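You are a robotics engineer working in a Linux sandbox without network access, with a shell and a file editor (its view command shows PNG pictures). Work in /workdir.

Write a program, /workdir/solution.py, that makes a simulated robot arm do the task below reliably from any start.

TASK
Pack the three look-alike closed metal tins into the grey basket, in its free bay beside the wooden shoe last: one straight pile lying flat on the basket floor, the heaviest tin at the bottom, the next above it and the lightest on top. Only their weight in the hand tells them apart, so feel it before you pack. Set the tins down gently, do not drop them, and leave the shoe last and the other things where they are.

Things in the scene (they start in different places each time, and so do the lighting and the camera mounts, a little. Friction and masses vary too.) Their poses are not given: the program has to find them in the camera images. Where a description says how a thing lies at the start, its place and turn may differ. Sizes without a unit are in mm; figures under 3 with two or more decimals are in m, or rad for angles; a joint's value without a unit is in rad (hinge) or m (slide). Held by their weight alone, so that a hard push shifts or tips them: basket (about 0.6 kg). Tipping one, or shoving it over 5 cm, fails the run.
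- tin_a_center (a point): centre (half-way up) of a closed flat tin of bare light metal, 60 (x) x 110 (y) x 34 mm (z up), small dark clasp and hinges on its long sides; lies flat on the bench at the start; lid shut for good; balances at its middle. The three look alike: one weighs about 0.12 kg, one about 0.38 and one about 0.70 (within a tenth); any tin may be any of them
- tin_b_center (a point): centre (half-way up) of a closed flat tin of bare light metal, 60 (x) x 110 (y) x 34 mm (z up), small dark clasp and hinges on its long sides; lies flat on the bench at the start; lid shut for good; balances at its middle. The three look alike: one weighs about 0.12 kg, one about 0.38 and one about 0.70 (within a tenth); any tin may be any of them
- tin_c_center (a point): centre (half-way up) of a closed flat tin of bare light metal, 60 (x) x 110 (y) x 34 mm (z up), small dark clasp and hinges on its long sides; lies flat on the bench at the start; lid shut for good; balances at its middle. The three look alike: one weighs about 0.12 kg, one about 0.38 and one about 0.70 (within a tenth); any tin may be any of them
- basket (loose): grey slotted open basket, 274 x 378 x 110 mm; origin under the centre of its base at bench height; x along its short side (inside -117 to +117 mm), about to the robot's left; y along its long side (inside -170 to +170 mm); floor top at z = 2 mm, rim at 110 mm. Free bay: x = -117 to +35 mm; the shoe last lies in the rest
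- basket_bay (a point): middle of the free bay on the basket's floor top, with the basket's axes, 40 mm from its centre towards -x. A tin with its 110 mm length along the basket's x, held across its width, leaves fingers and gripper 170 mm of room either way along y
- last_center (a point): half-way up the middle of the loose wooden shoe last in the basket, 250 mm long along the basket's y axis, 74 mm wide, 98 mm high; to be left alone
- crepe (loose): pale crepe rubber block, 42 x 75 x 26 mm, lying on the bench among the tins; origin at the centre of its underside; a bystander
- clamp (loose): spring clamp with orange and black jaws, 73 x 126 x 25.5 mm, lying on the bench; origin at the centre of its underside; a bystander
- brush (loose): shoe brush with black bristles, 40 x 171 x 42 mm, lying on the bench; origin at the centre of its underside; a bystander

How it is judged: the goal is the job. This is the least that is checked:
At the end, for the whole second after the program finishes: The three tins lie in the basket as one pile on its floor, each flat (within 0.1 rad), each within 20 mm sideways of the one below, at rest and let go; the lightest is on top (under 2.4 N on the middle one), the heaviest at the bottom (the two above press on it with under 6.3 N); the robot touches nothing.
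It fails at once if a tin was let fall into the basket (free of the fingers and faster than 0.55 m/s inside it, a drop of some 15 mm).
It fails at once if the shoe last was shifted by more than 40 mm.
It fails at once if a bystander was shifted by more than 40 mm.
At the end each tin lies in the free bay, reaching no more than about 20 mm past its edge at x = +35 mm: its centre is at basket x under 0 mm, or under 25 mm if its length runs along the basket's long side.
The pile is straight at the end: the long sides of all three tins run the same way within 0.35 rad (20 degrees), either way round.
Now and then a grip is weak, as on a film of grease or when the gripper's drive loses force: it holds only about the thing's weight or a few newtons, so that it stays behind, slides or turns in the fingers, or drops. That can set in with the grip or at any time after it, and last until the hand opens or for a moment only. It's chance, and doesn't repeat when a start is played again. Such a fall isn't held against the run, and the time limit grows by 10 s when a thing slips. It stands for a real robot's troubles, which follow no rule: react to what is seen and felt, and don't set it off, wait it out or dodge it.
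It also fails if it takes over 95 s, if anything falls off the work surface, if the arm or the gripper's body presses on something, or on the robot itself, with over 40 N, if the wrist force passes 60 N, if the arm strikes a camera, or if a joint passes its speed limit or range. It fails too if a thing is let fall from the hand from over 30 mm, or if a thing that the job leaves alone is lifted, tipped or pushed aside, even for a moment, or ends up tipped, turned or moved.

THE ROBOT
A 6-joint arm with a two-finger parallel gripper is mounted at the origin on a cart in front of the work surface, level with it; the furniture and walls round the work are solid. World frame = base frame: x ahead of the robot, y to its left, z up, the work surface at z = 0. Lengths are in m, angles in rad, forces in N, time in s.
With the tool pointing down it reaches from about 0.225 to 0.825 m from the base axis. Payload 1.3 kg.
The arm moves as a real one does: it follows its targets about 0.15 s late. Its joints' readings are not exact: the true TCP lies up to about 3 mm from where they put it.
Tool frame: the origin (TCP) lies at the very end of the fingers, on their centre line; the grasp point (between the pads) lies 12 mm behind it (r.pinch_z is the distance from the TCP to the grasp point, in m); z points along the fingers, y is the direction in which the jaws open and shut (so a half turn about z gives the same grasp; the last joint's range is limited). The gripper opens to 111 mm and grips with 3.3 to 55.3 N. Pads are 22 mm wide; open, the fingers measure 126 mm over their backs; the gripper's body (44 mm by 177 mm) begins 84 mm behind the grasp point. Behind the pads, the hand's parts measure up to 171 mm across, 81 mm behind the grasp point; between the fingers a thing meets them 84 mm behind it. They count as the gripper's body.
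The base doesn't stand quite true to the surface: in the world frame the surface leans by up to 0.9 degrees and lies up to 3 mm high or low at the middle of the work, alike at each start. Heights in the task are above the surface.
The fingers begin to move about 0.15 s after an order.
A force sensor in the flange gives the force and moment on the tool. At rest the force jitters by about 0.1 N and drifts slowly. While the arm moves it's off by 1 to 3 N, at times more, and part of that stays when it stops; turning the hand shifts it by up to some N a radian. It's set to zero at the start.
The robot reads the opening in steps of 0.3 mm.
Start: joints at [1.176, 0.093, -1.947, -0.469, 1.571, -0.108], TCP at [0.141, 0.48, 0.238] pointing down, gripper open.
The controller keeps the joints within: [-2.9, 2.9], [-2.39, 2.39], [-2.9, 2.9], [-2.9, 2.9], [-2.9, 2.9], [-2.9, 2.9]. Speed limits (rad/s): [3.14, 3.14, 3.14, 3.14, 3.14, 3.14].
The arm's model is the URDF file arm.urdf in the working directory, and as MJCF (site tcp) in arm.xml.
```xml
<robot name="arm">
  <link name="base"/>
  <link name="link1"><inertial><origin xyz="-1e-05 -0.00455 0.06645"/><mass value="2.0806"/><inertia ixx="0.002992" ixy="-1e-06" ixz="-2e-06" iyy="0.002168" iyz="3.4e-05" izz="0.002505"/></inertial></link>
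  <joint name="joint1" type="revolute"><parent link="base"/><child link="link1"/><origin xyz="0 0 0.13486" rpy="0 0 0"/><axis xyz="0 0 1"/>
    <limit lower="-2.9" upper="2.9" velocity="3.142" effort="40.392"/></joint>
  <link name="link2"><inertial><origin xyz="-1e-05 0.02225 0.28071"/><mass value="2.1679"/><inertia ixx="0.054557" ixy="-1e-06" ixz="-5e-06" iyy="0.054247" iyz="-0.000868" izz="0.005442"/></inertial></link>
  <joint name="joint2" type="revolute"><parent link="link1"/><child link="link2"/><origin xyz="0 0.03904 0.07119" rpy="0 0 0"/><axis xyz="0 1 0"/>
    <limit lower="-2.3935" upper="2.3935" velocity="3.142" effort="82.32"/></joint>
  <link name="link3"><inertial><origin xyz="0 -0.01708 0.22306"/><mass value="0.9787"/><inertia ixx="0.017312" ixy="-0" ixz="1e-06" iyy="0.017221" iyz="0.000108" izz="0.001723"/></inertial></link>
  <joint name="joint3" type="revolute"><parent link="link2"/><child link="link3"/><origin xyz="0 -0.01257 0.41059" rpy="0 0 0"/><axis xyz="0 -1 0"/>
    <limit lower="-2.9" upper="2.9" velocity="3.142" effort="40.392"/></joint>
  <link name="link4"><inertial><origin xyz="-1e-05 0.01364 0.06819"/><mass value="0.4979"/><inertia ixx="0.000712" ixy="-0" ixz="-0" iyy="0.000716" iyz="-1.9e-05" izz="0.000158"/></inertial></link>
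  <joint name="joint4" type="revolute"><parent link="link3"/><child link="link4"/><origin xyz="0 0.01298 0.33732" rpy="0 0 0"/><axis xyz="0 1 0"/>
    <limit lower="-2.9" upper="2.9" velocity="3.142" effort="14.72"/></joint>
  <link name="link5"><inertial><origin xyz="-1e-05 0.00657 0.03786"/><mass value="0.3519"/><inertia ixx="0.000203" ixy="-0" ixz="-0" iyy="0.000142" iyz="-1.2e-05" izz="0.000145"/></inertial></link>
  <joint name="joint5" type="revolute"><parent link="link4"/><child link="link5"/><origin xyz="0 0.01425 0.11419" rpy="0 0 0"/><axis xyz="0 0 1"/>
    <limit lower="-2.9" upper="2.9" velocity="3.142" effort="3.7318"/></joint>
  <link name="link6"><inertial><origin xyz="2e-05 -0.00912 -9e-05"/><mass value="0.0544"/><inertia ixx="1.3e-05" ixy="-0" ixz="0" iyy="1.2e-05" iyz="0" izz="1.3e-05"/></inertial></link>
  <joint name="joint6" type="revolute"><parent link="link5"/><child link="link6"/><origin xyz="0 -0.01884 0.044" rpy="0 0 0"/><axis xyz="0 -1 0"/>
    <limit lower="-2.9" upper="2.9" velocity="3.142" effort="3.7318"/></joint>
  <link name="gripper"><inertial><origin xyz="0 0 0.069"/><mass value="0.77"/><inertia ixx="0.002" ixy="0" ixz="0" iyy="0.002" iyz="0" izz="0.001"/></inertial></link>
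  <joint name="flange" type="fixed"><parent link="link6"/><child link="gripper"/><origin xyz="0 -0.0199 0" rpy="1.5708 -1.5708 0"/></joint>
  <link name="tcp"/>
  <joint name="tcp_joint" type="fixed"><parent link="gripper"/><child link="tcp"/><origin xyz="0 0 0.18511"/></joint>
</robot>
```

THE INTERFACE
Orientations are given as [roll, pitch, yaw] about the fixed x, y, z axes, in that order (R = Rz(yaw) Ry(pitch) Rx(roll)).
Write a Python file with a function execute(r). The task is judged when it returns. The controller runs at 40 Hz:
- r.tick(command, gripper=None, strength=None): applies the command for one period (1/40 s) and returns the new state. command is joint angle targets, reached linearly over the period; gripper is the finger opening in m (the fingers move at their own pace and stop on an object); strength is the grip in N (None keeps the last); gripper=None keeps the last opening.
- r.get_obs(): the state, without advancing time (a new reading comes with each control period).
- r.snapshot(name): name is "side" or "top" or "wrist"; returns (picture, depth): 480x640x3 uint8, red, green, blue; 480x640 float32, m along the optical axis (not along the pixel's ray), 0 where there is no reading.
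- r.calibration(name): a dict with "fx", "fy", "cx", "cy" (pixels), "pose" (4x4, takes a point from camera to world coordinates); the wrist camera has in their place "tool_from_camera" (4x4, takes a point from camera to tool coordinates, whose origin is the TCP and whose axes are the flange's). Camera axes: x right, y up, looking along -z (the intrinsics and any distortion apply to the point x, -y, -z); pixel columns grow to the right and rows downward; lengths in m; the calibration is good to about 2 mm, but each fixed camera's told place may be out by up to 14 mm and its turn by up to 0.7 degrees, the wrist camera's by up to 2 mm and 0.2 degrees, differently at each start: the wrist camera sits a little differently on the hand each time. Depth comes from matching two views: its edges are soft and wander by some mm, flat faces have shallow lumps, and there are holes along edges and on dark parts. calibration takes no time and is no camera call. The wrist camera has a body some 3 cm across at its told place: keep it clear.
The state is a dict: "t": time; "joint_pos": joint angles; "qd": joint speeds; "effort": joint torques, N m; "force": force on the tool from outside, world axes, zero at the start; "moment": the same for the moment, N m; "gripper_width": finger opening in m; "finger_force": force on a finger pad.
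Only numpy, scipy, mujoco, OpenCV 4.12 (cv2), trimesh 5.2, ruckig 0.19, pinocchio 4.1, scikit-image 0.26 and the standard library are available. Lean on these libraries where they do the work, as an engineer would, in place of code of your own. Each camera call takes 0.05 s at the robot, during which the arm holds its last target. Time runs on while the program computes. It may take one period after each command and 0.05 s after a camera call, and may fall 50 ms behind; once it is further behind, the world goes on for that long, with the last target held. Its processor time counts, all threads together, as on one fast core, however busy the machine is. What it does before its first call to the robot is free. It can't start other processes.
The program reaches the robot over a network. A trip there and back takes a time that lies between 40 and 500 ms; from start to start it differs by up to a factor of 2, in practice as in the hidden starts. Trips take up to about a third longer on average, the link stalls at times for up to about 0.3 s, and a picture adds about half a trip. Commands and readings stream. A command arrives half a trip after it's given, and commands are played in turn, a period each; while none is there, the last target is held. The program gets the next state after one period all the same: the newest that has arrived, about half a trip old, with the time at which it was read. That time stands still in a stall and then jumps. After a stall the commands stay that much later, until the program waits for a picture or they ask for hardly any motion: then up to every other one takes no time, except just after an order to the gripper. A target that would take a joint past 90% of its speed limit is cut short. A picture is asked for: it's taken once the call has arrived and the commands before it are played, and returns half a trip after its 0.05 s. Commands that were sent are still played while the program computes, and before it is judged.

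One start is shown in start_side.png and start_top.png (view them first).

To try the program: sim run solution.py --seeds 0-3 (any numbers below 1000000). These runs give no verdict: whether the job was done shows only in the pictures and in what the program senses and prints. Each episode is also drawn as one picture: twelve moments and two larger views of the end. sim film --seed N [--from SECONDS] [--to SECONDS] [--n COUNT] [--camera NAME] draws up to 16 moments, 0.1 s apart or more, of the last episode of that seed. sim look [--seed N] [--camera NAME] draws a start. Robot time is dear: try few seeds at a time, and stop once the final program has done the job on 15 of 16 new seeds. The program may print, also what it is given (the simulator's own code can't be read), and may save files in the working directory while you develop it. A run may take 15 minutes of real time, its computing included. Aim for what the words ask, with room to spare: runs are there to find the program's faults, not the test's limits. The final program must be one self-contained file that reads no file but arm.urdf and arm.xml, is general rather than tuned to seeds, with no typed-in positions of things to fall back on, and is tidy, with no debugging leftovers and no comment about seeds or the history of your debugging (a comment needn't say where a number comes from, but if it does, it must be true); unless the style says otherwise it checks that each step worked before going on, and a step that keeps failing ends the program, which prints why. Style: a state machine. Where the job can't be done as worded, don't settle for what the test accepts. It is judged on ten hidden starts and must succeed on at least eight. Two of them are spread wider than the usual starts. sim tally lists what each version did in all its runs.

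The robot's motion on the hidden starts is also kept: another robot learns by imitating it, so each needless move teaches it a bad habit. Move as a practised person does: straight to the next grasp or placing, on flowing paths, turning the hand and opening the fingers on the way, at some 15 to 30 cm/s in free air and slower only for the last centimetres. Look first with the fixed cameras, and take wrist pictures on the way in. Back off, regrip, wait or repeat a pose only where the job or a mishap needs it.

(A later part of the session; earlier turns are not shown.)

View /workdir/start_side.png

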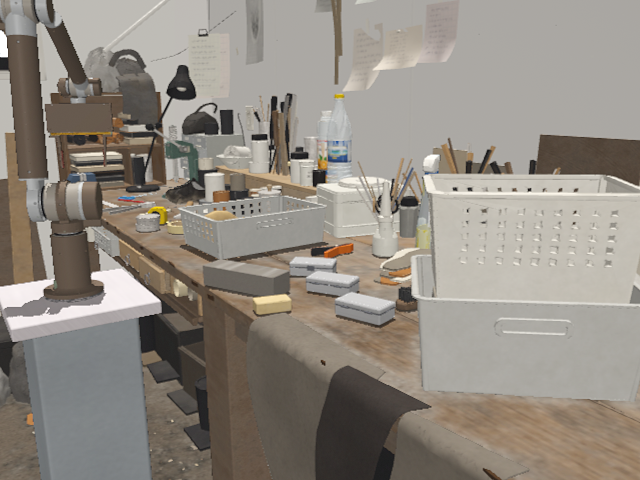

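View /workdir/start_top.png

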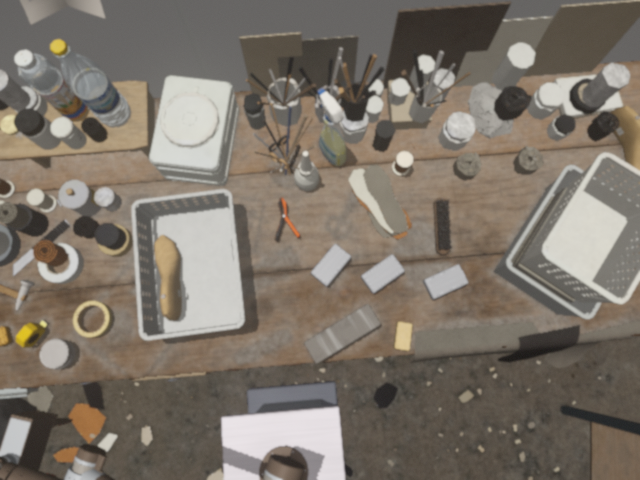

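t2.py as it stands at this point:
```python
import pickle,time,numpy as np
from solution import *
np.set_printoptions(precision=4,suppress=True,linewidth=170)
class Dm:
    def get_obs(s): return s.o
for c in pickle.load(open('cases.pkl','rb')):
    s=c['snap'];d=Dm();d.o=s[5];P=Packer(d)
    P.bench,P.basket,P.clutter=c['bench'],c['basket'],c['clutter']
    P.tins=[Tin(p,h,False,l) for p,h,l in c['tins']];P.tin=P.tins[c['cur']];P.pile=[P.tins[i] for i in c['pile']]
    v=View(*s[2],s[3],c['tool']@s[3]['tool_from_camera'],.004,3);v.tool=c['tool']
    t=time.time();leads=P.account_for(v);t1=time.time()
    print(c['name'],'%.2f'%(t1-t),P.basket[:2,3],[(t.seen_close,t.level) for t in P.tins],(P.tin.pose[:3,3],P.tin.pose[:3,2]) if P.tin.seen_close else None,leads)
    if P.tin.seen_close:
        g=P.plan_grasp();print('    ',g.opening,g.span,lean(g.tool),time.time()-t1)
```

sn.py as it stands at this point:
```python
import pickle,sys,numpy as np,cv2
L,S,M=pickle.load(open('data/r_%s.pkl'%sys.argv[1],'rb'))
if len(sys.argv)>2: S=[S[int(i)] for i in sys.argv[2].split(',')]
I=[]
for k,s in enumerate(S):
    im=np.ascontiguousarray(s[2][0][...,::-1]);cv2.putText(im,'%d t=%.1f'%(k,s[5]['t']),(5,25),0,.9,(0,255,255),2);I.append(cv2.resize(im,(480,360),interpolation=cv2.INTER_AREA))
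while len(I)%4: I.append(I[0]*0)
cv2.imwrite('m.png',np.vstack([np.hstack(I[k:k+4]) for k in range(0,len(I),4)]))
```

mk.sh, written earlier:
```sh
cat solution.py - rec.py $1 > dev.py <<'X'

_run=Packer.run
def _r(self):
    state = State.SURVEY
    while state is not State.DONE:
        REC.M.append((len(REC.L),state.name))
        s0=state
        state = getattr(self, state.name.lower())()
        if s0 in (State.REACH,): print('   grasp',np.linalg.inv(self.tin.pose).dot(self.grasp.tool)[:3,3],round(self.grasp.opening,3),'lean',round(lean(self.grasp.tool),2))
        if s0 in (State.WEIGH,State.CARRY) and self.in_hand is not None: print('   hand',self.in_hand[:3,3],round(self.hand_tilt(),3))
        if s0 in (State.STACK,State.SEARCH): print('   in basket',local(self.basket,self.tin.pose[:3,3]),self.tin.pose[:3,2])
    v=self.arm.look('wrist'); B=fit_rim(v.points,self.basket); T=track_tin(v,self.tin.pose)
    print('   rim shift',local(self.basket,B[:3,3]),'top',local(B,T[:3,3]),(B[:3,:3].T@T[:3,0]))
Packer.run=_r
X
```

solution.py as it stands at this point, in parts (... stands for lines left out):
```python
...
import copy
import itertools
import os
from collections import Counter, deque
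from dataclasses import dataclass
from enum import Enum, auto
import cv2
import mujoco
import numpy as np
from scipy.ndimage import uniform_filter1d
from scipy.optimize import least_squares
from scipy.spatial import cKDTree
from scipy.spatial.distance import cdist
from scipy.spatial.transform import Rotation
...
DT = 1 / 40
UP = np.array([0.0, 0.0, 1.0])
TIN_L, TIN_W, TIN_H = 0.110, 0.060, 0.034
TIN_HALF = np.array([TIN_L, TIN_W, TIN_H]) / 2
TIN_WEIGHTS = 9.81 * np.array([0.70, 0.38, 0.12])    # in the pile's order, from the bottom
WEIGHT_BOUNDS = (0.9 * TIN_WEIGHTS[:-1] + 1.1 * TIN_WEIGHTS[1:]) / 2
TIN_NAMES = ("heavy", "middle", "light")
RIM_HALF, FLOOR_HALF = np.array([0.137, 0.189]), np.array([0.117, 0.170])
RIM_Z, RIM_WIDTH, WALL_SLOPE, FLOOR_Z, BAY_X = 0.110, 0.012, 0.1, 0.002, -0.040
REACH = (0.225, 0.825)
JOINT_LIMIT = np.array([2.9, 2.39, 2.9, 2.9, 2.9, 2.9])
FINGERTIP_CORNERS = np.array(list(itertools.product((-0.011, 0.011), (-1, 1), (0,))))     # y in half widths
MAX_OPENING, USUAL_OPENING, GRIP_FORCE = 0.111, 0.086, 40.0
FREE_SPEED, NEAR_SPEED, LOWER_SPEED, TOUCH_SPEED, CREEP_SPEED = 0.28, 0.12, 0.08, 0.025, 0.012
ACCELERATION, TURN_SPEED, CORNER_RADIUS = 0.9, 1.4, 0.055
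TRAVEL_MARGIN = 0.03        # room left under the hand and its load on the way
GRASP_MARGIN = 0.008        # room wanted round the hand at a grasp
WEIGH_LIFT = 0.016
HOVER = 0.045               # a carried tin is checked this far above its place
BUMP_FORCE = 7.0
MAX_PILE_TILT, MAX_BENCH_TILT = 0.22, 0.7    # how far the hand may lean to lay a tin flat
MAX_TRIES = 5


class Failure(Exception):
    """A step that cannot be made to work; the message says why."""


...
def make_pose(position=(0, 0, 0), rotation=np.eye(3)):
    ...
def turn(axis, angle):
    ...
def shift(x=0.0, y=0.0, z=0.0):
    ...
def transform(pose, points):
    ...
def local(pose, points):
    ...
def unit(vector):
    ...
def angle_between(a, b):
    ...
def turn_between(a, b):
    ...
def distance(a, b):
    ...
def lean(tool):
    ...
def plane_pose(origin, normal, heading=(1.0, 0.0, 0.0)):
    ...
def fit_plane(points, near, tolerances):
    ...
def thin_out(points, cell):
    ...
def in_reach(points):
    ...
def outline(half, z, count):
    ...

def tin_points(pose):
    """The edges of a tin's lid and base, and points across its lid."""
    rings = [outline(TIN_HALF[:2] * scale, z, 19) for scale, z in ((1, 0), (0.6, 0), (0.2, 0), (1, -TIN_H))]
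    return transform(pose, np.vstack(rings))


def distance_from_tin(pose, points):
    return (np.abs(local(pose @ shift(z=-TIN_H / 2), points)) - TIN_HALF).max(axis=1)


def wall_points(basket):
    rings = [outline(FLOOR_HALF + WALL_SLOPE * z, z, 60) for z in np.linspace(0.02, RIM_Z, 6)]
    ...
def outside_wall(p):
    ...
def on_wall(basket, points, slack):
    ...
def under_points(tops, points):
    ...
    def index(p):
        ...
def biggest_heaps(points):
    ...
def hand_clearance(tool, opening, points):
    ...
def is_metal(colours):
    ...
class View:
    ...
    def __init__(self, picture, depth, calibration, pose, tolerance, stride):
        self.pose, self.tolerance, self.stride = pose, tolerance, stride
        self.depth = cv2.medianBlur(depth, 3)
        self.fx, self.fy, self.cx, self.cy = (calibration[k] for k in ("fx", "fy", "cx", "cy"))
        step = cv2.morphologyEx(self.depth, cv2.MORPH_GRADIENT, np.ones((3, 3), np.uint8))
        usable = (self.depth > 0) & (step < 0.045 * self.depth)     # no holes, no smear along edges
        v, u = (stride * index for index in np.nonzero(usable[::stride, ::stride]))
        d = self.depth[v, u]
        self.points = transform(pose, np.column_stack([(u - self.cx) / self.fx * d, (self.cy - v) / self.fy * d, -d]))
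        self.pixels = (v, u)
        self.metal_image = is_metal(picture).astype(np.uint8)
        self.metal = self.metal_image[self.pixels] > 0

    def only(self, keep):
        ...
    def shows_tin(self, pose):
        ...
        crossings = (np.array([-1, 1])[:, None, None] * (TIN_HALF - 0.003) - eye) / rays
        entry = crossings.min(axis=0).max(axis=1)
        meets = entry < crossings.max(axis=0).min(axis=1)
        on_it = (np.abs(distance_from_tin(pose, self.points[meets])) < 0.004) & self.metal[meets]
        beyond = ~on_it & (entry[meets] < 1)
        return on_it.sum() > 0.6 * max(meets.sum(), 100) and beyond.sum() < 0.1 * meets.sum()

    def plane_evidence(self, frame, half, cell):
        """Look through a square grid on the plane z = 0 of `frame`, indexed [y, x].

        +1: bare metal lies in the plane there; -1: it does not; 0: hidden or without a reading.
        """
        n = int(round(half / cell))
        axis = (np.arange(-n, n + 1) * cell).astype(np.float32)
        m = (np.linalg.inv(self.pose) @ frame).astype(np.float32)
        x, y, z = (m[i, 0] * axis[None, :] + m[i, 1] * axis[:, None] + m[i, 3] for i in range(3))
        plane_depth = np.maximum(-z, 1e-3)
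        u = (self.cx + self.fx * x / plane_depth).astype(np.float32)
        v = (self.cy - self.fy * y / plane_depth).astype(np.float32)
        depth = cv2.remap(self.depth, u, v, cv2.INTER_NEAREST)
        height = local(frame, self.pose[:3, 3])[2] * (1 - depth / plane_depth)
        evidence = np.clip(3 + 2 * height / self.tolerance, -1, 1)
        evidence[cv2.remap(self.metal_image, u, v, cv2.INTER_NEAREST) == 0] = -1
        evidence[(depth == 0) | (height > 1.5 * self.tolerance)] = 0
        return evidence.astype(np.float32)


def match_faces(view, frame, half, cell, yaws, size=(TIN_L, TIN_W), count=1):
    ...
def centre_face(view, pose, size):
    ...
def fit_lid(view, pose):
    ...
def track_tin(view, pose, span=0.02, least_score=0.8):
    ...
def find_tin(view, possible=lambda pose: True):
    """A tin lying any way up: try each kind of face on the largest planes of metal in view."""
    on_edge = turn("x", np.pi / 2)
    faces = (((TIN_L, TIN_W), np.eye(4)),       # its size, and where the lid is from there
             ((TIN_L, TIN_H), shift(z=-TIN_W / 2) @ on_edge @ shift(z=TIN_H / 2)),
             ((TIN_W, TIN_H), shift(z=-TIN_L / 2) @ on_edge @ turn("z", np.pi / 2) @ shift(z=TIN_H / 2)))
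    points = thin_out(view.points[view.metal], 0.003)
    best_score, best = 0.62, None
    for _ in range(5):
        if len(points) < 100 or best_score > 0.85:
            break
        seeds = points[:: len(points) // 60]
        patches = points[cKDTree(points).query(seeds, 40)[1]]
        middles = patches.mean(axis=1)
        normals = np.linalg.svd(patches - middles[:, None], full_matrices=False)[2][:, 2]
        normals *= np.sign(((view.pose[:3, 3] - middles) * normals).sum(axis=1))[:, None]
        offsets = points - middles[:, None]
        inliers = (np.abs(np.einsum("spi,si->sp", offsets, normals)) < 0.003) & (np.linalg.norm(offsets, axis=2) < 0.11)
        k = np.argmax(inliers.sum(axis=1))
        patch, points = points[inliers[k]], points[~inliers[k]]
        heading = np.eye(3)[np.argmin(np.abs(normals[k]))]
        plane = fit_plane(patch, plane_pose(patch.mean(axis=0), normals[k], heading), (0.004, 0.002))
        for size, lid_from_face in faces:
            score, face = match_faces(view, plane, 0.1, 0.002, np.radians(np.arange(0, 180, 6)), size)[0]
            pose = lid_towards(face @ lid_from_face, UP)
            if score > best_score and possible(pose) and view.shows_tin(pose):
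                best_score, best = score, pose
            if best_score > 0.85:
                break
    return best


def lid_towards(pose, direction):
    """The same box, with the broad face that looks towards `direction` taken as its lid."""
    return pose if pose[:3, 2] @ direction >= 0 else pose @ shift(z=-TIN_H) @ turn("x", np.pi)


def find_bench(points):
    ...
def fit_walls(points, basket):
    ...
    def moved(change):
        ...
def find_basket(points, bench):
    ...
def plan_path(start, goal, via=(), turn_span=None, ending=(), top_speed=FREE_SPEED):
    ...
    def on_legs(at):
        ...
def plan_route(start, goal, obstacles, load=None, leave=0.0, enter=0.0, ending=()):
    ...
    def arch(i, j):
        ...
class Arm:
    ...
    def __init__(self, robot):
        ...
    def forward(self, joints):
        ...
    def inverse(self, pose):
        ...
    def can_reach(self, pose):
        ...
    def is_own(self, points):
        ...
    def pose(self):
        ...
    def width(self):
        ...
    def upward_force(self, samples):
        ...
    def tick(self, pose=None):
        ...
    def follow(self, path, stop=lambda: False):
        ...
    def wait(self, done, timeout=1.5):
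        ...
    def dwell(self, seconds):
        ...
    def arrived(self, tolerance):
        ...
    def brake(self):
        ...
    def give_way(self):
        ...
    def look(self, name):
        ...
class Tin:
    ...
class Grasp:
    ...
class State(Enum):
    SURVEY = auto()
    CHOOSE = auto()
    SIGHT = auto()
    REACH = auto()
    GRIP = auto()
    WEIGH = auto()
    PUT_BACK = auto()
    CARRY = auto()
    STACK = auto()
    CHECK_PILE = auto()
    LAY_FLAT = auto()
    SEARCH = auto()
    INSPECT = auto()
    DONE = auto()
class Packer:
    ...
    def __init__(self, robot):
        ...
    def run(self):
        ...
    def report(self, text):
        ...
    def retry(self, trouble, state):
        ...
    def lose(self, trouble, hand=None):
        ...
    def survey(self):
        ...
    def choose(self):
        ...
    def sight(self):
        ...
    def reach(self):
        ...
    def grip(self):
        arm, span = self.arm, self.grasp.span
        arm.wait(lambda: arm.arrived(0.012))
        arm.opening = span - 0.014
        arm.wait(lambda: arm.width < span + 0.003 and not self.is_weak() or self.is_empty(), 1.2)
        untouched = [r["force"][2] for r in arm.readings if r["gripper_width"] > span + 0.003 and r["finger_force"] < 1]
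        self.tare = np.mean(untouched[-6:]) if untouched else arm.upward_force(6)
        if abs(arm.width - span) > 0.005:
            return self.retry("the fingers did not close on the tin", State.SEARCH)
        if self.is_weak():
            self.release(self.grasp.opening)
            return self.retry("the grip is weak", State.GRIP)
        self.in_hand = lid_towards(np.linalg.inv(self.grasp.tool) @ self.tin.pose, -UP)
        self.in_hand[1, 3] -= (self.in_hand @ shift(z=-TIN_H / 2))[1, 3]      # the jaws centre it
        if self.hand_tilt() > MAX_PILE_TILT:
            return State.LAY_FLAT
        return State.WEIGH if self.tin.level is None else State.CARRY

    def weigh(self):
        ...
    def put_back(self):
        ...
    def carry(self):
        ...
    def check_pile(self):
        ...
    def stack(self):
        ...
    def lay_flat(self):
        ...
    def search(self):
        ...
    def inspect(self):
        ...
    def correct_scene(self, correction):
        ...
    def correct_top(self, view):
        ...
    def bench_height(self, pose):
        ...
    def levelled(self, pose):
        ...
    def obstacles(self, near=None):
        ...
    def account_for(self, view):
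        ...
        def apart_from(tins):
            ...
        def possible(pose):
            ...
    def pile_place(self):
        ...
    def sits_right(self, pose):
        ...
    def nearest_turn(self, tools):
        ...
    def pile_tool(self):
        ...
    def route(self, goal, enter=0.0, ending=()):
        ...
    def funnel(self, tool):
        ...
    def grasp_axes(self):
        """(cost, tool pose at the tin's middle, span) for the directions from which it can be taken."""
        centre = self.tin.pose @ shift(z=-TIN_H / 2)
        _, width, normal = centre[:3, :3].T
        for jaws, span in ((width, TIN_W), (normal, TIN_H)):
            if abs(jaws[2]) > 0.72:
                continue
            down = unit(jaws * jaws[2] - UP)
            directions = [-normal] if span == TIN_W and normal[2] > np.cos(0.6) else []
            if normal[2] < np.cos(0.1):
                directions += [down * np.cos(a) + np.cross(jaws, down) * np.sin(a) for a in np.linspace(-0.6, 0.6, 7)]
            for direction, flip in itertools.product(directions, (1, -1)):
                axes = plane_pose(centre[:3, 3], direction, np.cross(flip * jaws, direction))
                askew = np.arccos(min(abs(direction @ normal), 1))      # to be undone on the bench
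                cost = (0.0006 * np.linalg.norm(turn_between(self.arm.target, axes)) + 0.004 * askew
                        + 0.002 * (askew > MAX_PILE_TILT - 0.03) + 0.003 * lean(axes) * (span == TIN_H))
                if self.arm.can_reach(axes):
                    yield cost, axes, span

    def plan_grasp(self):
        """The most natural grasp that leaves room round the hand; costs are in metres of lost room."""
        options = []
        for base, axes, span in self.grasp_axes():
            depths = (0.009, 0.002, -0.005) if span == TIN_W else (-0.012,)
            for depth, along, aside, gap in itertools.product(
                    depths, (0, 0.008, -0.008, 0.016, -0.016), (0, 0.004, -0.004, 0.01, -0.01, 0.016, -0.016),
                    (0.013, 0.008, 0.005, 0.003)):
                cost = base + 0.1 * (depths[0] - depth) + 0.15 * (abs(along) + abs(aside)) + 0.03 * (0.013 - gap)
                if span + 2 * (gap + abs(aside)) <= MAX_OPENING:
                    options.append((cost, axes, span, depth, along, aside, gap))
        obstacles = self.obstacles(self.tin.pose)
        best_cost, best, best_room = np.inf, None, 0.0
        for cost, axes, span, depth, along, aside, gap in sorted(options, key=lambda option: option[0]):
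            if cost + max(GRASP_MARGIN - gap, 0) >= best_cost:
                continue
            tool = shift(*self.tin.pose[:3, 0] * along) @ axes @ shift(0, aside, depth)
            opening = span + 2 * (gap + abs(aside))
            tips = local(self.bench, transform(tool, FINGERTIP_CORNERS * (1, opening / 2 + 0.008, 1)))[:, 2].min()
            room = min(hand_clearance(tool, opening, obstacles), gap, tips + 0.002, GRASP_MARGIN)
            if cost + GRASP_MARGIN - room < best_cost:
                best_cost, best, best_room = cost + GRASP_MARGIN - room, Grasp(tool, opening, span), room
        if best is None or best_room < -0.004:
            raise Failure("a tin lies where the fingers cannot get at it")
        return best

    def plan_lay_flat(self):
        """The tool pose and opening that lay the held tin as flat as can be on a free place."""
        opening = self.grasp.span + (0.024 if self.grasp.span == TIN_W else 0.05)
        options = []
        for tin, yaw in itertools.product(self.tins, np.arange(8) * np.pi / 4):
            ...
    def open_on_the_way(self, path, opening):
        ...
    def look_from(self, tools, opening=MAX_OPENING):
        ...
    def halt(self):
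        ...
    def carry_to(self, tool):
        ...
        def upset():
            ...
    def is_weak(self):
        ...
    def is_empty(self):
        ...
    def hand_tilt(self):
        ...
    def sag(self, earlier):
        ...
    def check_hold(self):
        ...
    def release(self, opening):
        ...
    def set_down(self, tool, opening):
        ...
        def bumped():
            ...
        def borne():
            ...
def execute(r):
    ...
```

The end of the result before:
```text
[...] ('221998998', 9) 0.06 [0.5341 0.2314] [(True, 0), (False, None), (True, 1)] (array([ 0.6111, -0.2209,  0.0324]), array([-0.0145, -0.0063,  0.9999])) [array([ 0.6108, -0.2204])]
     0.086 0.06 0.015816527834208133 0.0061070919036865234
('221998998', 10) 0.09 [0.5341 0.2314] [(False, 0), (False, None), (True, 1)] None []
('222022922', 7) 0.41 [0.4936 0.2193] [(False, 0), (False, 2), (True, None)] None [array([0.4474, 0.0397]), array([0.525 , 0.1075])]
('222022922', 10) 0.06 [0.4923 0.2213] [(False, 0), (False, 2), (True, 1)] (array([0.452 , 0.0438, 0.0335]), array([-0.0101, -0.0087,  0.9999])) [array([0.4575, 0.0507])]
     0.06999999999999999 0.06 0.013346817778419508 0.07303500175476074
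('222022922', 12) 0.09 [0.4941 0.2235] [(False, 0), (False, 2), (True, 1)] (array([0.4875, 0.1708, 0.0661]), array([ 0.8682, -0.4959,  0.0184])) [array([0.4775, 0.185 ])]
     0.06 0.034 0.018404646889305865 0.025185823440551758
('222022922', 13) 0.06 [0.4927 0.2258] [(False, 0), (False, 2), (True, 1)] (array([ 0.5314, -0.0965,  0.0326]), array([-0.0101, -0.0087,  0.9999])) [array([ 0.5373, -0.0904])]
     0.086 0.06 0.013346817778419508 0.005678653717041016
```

```bash
cd /workdir; cat >> t2.py <<'E'
    if c['name']==('221998998',7):
        im=np.ascontiguousarray(s[2][0][...,::-1]);h=cv2.applyColorMap(np.clip((s[2][1]-.15)/.22*255,0,255).astype('u1'),cv2.COLORMAP_TURBO)
        o=im.copy();q=local(v.pose,tin_points(P.tin.pose));o[(v.cy-v.fy*q[:,1]/-q[:,2]).astype(int),(v.cx+v.fx*q[:,0]/-q[:,2]).astype(int)]=(0,255,0)
        cv2.imwrite('m.png',cv2.resize(np.hstack([a[220:440,310:490] for a in (im,o,h)]),None,fx=3.4,fy=3.4));print(P.tin.pose,v.pose[:3,3])
E
OMP_NUM_THREADS=1 python3 t2.py | sed -n 3,9p
```

View /workdir/m.png

```text
('221998998', 7) 0.21 [0.5346 0.2316] [(True, 0), (False, None), (True, 1)] (array([0.4874, 0.0221, 0.0558]), array([-0.2936, -0.9552,  0.0381])) [array([0.4966, 0.0477])]
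     0.086 0.06 0.6000142993627303 0.050986289978027344
[[ 0.0154 -0.9558 -0.2936  0.4874]
 [ 0.0352  0.294  -0.9552  0.0221]
 [ 0.9993  0.0044  0.0381  0.0558]
 [ 0.      0.      0.      1.    ]] [0.6465 0.061  0.3352]
('221998998', 8) 0.07 [0.5341 0.2314] [(True, 0), (False, None), (True, 1)] (array([ 0.612 , -0.2243,  0.0329]), array([-0.0145, -0.0063,  0.9999])) [array([ 0.6174, -0.219 ])]
```

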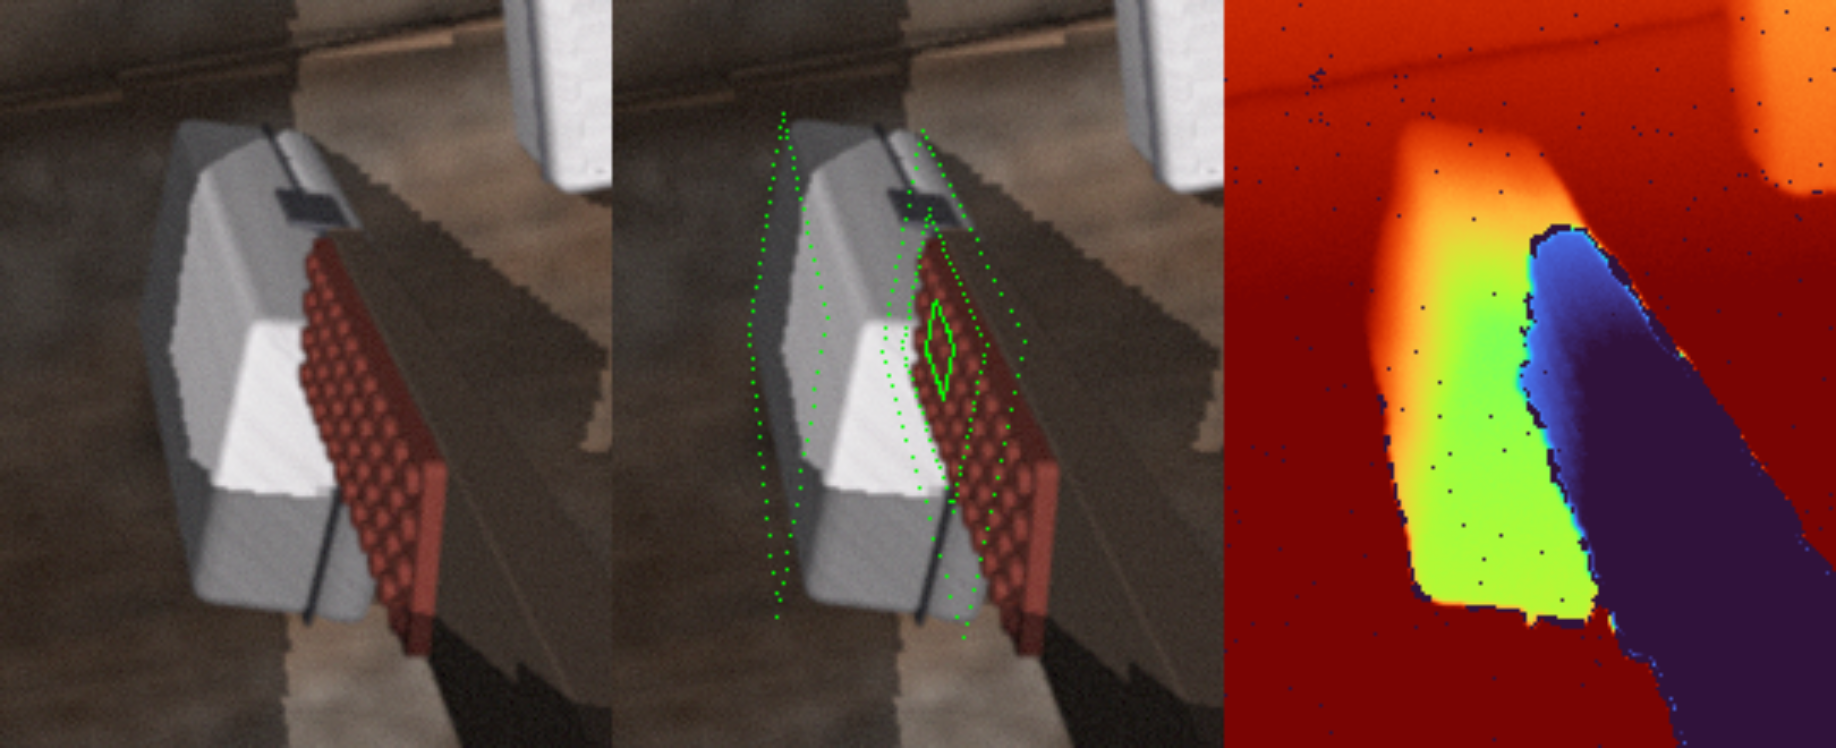

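```bash
cd /workdir; python3 - <<'E'
s=open('solution.py').read()
def rep(a,b):
    global s
    assert s.count(a)==1,(s.count(a),a)
    s=s.replace(a,b)
rep("        self.pixels = (v, u)\n","        self.picture, self.pixels = picture, (v, u)\n")
rep('''    def plane_evidence(self''','''    def project(self, points):
        """Pixel columns, rows and depths of world points."""
        x, y, z = np.moveaxis(local(self.pose, points), -1, 0).astype(np.float32)
        depth = np.maximum(-z, 1e-3)
        return np.float32(self.cx + self.fx * x / depth), np.float32(self.cy - self.fy * y / depth), depth

    def plane_evidence(self''')
i=s.index("        axis = (np.arange(-n, n + 1) * cell).astype");j=s.index("        depth = cv2.remap(self.depth, u, v")
s=s[:i]+'''        axis = np.arange(-n, n + 1)[:, None] * cell
        u, v, plane_depth = self.project(frame[:3, 3] + axis * frame[:3, 0] + (axis * frame[:3, 1])[:, None])
'''+s[j:]
rep('''                break
    return best


def lid_towards(pose, direction):
    """The same box, with the broad face that looks towards `direction` taken as its lid."""
    return pose if pose[:3, 2] @ direction >= 0 else pose @ shift(z=-TIN_H) @ turn("x", np.pi)
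''','''                break
    return lid_by_seam(view, best) if best is not None and best[2, 2] < 0.6 else best


def lid_by_seam(view, pose):
    """Tell the lid of an upended tin: the dark seam across its uppermost face lies nearer to the lid."""
    up = int(np.argmax(np.abs(pose[2, :2])))
    grid = np.zeros((40, 68, 3))
    grid[..., up] = np.sign(pose[2, up]) * TIN_HALF[up]
    grid[..., 1 - up] = np.linspace(-0.7, 0.7, 40)[:, None] * TIN_HALF[1 - up]
    grid[..., 2] = np.linspace(0, -TIN_H, 68)
    u, v, _ = view.project(transform(pose, grid))
    shade = np.log(cv2.remap(view.picture, u, v, cv2.INTER_LINEAR).mean(axis=2) + 5).astype(np.float32)
    darkness = np.median(cv2.morphologyEx(shade, cv2.MORPH_BLACKHAT, np.ones((1, 11))), axis=0)
    return pose if darkness[6:34].max() >= darkness[34:-6].max() else turned_over(pose)
''')
rep('''def distance_from_tin''','''def turned_over(pose):
    """The same box with its other broad face taken as the lid."""
    return pose @ shift(z=-TIN_H) @ turn("x", np.pi)


def lid_towards(pose, direction, slack=0.0):
    """The same box, turned over if its lid faces away from `direction` by more than the slack."""
    return pose if pose[:3, 2] @ direction >= -slack else turned_over(pose)


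def distance_from_tin''')
rep("@ self.tin.pose, -UP)\n","@ self.tin.pose, -UP, LID_SLACK)\n")
rep("MAX_TRIES = 5","LID_SLACK = 0.12            # a lid that faces further away from the hand cannot be brought on top\nMAX_TRIES = 5")
rep('''+ 0.003 * lean(axes) * (span == TIN_H))''','''+ 0.003 * lean(axes) * (span == TIN_H)
                        + 0.005 * (direction @ normal > LID_SLACK))''')
open('solution.py','w').write(s)
E
OMP_NUM_THREADS=1 python3 t2.py | grep -E "', (7|12)\)"
mkinj(){ sh mk.sh inj.py; echo "PLAN=$2" >> dev.py; mv dev.py $1; }
mkinj devA.py "{0:(-.20,9),1:(-.07,9)}"; mkinj devB.py "{0:(-.17,9),2:(-.14,9)}";  mkinj devC.py "{1:(-.13,9),2:(-.05,.11)}"
sim run devA.py --seeds 12 >a.txt & sim run devB.py --seeds 11 >b.txt & sim run devC.py --seeds 13 >c.txt; wait; cat a.txt b.txt c.txt
```

```text
('221998998', 7) 0.24 [0.5346 0.2316] [(True, 0), (False, None), (True, 1)] (array([0.4874, 0.0221, 0.0558]), array([-0.2936, -0.9552,  0.0381])) [array([0.4966, 0.0477])]
('222022922', 7) 0.49 [0.4936 0.2193] [(False, 0), (False, 2), (True, None)] None [array([0.4474, 0.0397]), array([0.525 , 0.1075])]
('222022922', 12) 0.10 [0.4941 0.2235] [(False, 0), (False, 2), (True, 1)] (array([0.4875, 0.1708, 0.0661]), array([ 0.8682, -0.4959,  0.0184])) [array([0.4775, 0.185 ])]
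seed 12: ran (13.93 s, 1.23 s of it while the program computed)
  peaks (forces smoothed over 0.04 s; joint_speed as a share of its limit): {'wrist_N': 8.84, 'joint_speed': 0.34}
  printed:
       grasp [ 0.     0.    -0.026] 0.086 lean 0.01
      6.7 s  7.4 N: the heavy tin
       hand [ 0.0004  0.     -0.0251] 0.0
       INJECT [-0.1948  0.009   0.1457] 7.5417
      8.2 s  a tin slipped out of the fingers
       hand [ 0.0004  0.     -0.0251] 0.0
    Stopped: a tin is lost and not to be seen.
    data/r_222287061.pkl
seed 12 drawn, picture: /workdir/pics/film_19_12.png
1 run
seed 11: ran (63.4 s, 1.23 s of it while the program computed)
  peaks (forces smoothed over 0.04 s; joint_speed as a share of its limit): {'wrist_N': 9.25, 'joint_speed': 0.89}
  printed:
       grasp [ 0.     0.    -0.026] 0.086 lean 0.02
      7.0 s  4.3 N: the middle tin
       hand [-0.0003  0.     -0.0247] 0.0
       grasp [ 0.     0.    -0.026] 0.086 lean 0.02
     12.9 s  7.1 N: the heavy tin
       hand [ 0.      0.     -0.0251] 0.0
       INJECT [-0.166  -0.0398  0.1501] 14.325
     15.0 s  a tin slipped out of the fingers
       hand [ 0.      0.     -0.0251] 0.0
       in basket [-0.218   0.0194  0.0538] [-0.4509 -0.8926 -0.0025]
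       grasp [-0.0074  0.     -0.0221] 0.086 lean 0.6
     22.9 s  a tin was laid down on the bench
       in basket [-0.4346 -0.1393  0.0333] [-0.0145 -0.0063  0.9999]
       grasp [ 0.    -0.    -0.026] 0.086 lean 0.02
     28.0 s  6.8 N: the heavy tin
       hand [ 0.0001  0.     -0.0246] 0.0
       hand [ 0.0002  0.     -0.0246] 0.0
     32.3 s  the heavy tin is packed
       in basket [-0.0395 -0.0007  0.0356] [-0.0145 -0.0063  0.9999]
       grasp [ 0.     0.    -0.026] 0.076 lean 0.02
       hand [ 0.0066  0.     -0.0251] 0.0
     38.5 s  the middle tin is packed
       in basket [-0.0392 -0.0017  0.0699] [-0.0145 -0.0063  0.9999]
       grasp [ 0.     0.    -0.026] 0.086 lean 0.02
     43.1 s  1.1 N: the light tin
       hand [-0.0018  0.     -0.0259] 0.0
       INJECT [-0.137  -0.0129  0.1492] 45.175
     45.9 s  a tin slipped out of the fingers
       hand [-0.0018  0.     -0.0259] 0.0
       in basket [-0.0321 -0.104   0.0322] [0.9942 0.0813 0.0701]
       grasp [ 0.0001  0.012  -0.017 ] 0.06 lean 0.07
     52.5 s  a tin was laid down on the bench
       in basket [-0.303  -0.0176  0.0344] [-0.0145 -0.0063  0.9999]
       grasp [ 0.    -0.    -0.026] 0.086 lean 0.02
     57.2 s  1.5 N: the light tin
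       hand [-0.0036  0.     -0.0242] 0.0
       hand [-0.0036  0.     -0.0241] 0.0
     60.6 s  the light tin is packed
       in basket [-0.0395 -0.0045  0.1039] [-0.0145 -0.0063  0.9999]
     61.8 s  the pile is complete
       rim shift [0.0004 0.0007 0.    ] top [-0.0387 -0.008   0.104 ] [ 1.     -0.0008  0.004 ]
    data/r_222344446.pkl
seed 11 drawn, picture: /workdir/pics/film_17_11.png
1 run
seed 13: ran (44.11 s, 0.62 s of it while the program computed)
  peaks (forces smoothed over 0.04 s; joint_speed as a share of its limit): {'wrist_N': 19.23, 'joint_speed': 0.35}
  printed:
       grasp [-0.     0.    -0.026] 0.086 lean 0.02
      6.7 s  7.2 N: the heavy tin
       hand [-0.0009  0.     -0.0249] 0.0
       hand [-0.001   0.     -0.0248] 0.0
     11.0 s  the heavy tin is packed
       in basket [-0.04   -0.0011  0.0335] [-0.0145 -0.0105  0.9998]
       grasp [ 0.     0.    -0.026] 0.086 lean 0.02
     15.7 s  1.3 N: the light tin
       hand [-0.0075  0.     -0.0258] 0.0
       grasp [-0.     0.    -0.026] 0.086 lean 0.02
     22.1 s  4.0 N: the middle tin
       hand [-0.0004  0.     -0.0249] 0.0
       INJECT [-0.1264  0.0107  0.1505] 24.2667
     25.1 s  a tin slipped out of the fingers
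       hand [-0.0004  0.     -0.0249] 0.0
       in basket [-0.0435 -0.0161  0.0683] [-0.0145 -0.0105  0.9998]
       grasp [ 0.     0.    -0.026] 0.086 lean 0.02
     30.0 s  4.7 N: the middle tin
       hand [-0.0011  0.     -0.0242] 0.0
       hand [-0.0011  0.     -0.0242] 0.0
       hand [-0.0009  0.     -0.0242] 0.0
     34.2 s  the middle tin is packed
       in basket [-0.0395 -0.0117  0.0674] [-0.0145 -0.0105  0.9998]
       grasp [-0.     0.    -0.026] 0.086 lean 0.02
       hand [-0.0012  0.     -0.0254] 0.0
       INJECT [-0.0388 -0.0122  0.1088] 40.2
     41.1 s  a tin came to rest off its place
       in basket [-0.0343 -0.0154  0.1161] [-0.0145 -0.0105  0.9998]
     42.3 s  the light tin lies right on the pile
       in basket [-0.0351 -0.0171  0.1021] [-0.0145 -0.0105  0.9998]
     42.5 s  the pile is complete
       rim shift [-0.0044 -0.0004 -0.    ] top [-0.0346 -0.0174  0.1021] [ 1.     -0.0037  0.0018]
    data/r_222327174.pkl
seed 13 drawn, picture: /workdir/pics/film_18_13.png
1 run
```

```bash
cd /workdir; python3 sn.py 222344446 5,6,12,13,14,15,16,17; mv m.png m2.png; python3 sn.py 222287061; python3 -c "
import cv2,numpy as np
cv2.imwrite('m.png',np.vstack([cv2.imread('m.png'),cv2.imread('m2.png')]))
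import pickle
L,S,M=pickle.load(open('data/r_222344446.pkl','rb'))
qd=np.array([l[3]['qd'] for l in L]);q=np.array([l[0] for l in L]);t=np.array([l[3]['t'] for l in L])
i=np.abs(qd).max(1).argmax();print(t[i],qd[i],[m for m in M if m[0]<i][-1]);np.set_printoptions(precision=2,suppress=True);print(np.c_[t[i-24:i+2],np.diff(q,axis=0)[i-24:i+2]*40,q[i-24:i+2,4]])
"
```

View /workdir/m.png

```text
Traceback (most recent call last):
  File "/workdir/sn.py", line 3, in <module>
    if len(sys.argv)>2: S=[S[int(i)] for i in sys.argv[2].split(',')]
                           ~^^^^^^^^
IndexError: list index out of range
Traceback (most recent call last):
  File "<string>", line 3, in <module>
    cv2.imwrite('m.png',np.vstack([cv2.imread('m.png'),cv2.imread('m2.png')]))
                        ~~~~~~~~~^^^^^^^^^^^^^^^^^^^^^^^^^^^^^^^^^^^^^^^^^^^^
ValueError: all the input array dimensions except for the concatenation axis must match exactly, but along dimension 1, the array at index 0 has size 1920 and the array at index 1 has size 1836
```

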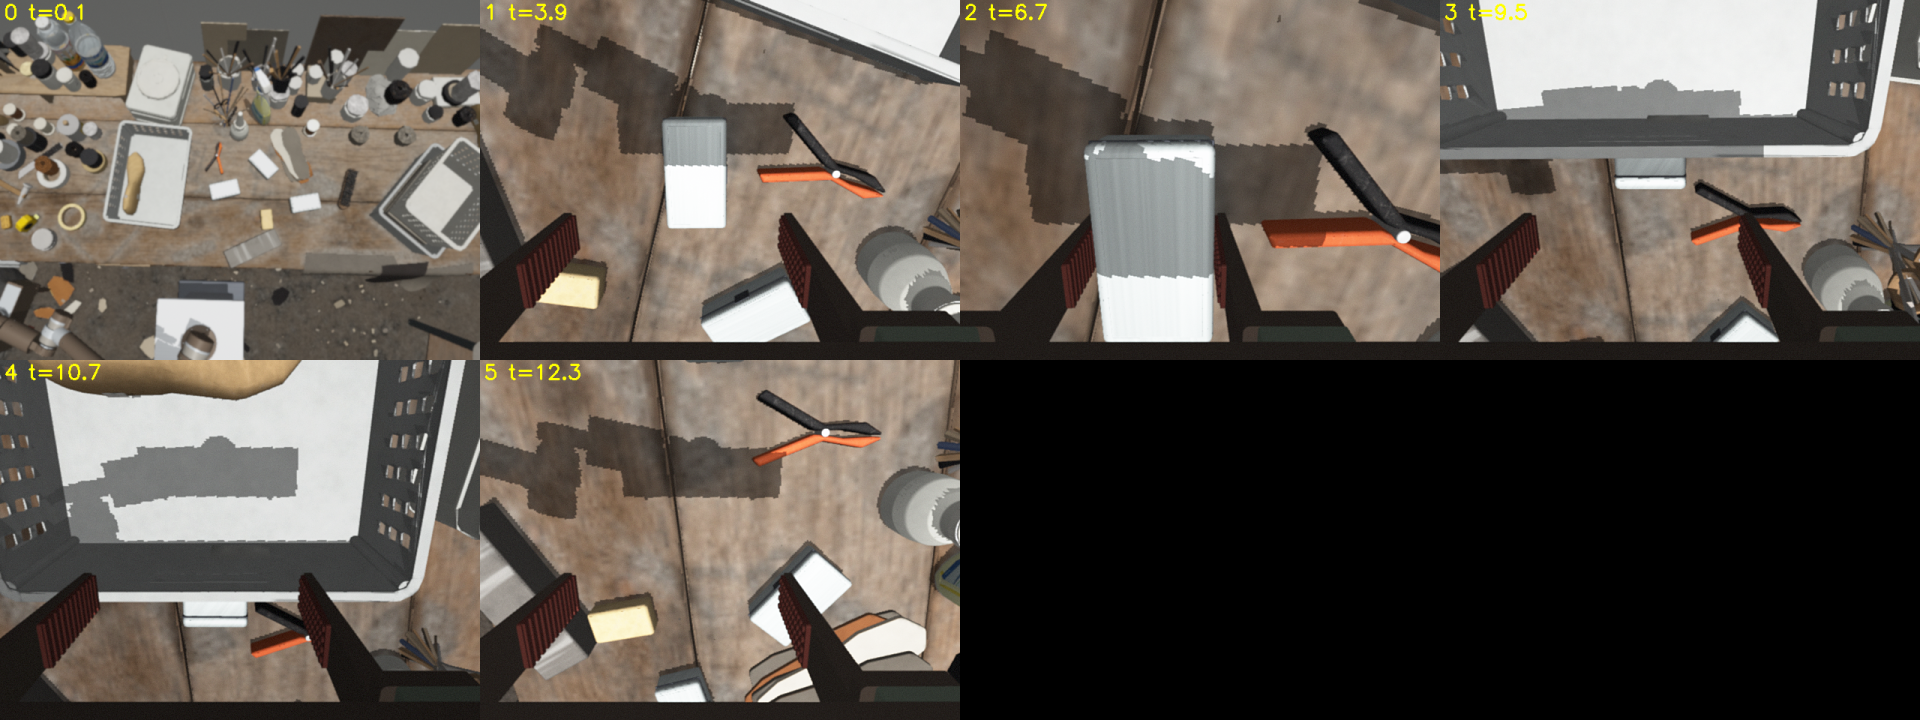

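```bash
cd /workdir; python3 sn.py 222344446 5,6,7,10,11,12,13,14;  python3 -c "
import numpy as np
import pickle
L,S,M=pickle.load(open('data/r_222344446.pkl','rb'))
qd=np.array([l[3]['qd'] for l in L]);q=np.array([l[0] for l in L]);t=np.array([l[3]['t'] for l in L])
i=np.abs(qd).max(1).argmax();print(t[i],qd[i],[m for m in M if m[0]<i][-1]);np.set_printoptions(precision=2,suppress=True);print(np.c_[t[i-24:i+2],np.diff(q,axis=0)[i-24:i+2]*40,q[i-24:i+2,4]])
"
```

View /workdir/m.png

```text
53.5667 [-0.57668529 -0.57699978  1.07170551  2.80858016  0.8511857  -0.38759261] (1974, 'SEARCH')
[[52.97 -0.05 -1.04 -0.05  0.97  0.03 -0.04  1.13]
 [52.99 -0.13 -1.13 -0.    1.22  0.16 -0.07  1.13]
 [53.02 -0.25 -1.31  0.07  1.66  0.37 -0.08  1.13]
 [53.03 -0.36 -1.47  0.16  2.12  0.58 -0.08  1.14]
 [53.07 -0.46 -1.59  0.27  2.57  0.78 -0.09  1.15]
 [53.09 -0.55 -1.68  0.41  3.03  0.97 -0.1   1.17]
 [53.12 -0.58 -1.62  0.53  3.19  1.04 -0.13  1.2 ]
 [53.14 -0.59 -1.48  0.62  3.14  1.03 -0.16  1.22]
 [53.17 -0.58 -1.33  0.69  3.08  1.02 -0.19  1.25]
 [53.19 -0.58 -1.2   0.76  3.02  0.99 -0.22  1.28]
 [53.22 -0.58 -1.07  0.82  2.97  0.97 -0.25  1.3 ]
 [53.24 -0.58 -0.95  0.88  2.91  0.95 -0.28  1.32]
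 [53.27 -0.58 -0.84  0.93  2.87  0.92 -0.31  1.35]
 [53.29 -0.58 -0.73  0.98  2.82  0.9  -0.34  1.37]
 [53.32 -0.58 -0.62  1.04  2.78  0.87 -0.37  1.39]
 [53.34 -0.58 -0.52  1.08  2.74  0.85 -0.4   1.42]
 [53.37 -0.57 -0.42  1.12  2.69  0.81 -0.42  1.44]
 [53.39 -0.56 -0.32  1.17  2.65  0.78 -0.43  1.46]
 [53.42 -0.55 -0.23  1.2   2.6   0.74 -0.45  1.48]
 [53.44 -0.52 -0.15  1.18  2.46  0.68 -0.45  1.5 ]
 [53.46 -0.47 -0.07  1.12  2.24  0.6  -0.42  1.51]
 [53.48 -0.42 -0.02  1.02  1.97  0.51 -0.39  1.53]
 [53.52 -0.35  0.01  0.87  1.63  0.4  -0.33  1.54]
 [53.54 -0.28  0.02  0.69  1.27  0.3  -0.27  1.55]
 [53.57 -0.21  0.02  0.53  0.94  0.21 -0.21  1.56]
 [53.58 -0.15  0.01  0.38  0.68  0.15 -0.15  1.56]]
```

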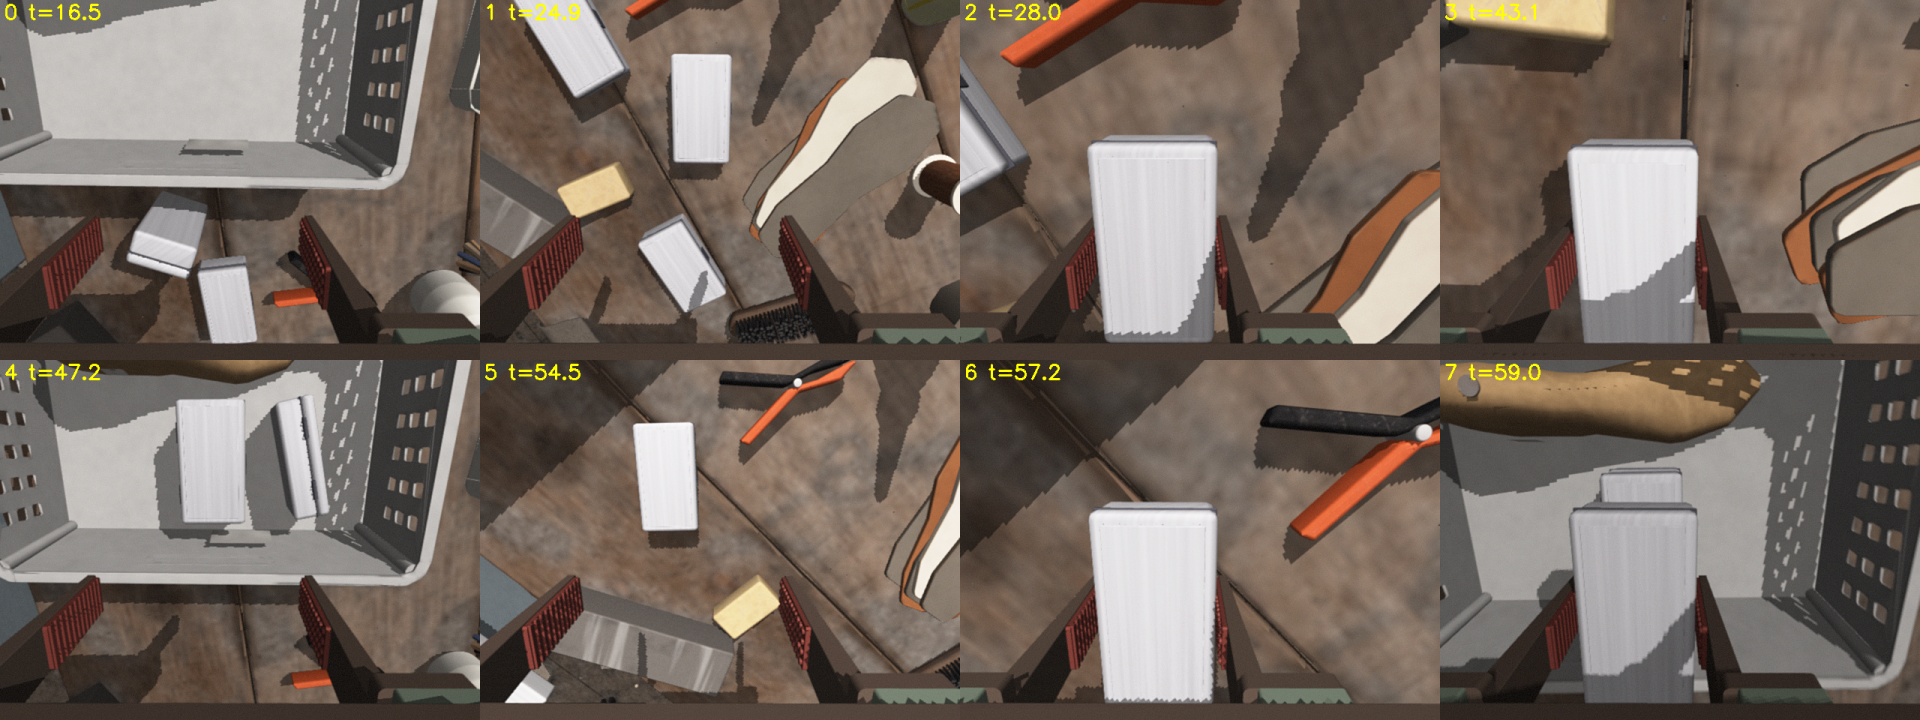

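```bash
cd /workdir; cat > w.py <<'E'
import pickle,glob,numpy as np
np.set_printoptions(precision=2,suppress=True,linewidth=200)
A=[];B=[]
for f in sorted(glob.glob('data/r_*'))[4:]:
    L,S,M=pickle.load(open(f,'rb'))
    t=np.array([l[3]['t'] for l in L]);fz=np.array([l[3]['force'][2] for l in L]);w=np.array([l[3]['gripper_width'] for l in L])
    for k,(i,m) in enumerate(M[:-1]):
        if m=='WEIGH':
            j=i-1
            while w[j]<.063:j-=1
            A.append(np.interp(t[j]+np.arange(-20,1)*.025,t,fz))
            e=M[k+1][0]-1
            B.append(np.interp(t[e]+np.arange(-20,1)*.025,t,fz))
A=np.array(A);B=np.array(B);print(len(A));print(A.mean(0));print(A.std(0));print(A[:,-6:].mean(1).std(),A[:,-12:].mean(1).std(),A[:,-4:].mean(1).std())
B-=B[:,-4:].mean(1)[:,None];print(B.mean(0));print(B.std(0))
E
python3 w.py
```

```text
27
[ 0.08  0.06  0.02 -0.18 -0.21 -0.21 -0.23 -0.09 -0.15 -0.09 -0.    0.1   0.12  0.14  0.16  0.13  0.12  0.11  0.11  0.14  0.53]
[0.39 0.33 0.33 0.38 0.28 0.5  0.42 0.32 0.22 0.24 0.2  0.24 0.19 0.19 0.21 0.23 0.25 0.3  0.23 0.25 0.9 ]
0.2715030502635646 0.1834359440725504 0.33145691237889163
[ 0.34  0.41  0.24  0.15  0.   -0.04 -0.04  0.03  0.12  0.15  0.02 -0.01 -0.   -0.15 -0.04 -0.08 -0.1  -0.06 -0.02  0.01  0.07]
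[0.63 0.62 0.48 0.44 0.36 0.33 0.32 0.31 0.32 0.25 0.27 0.3  0.38 0.3  0.29 0.31 0.24 0.18 0.12 0.16 0.13]
```

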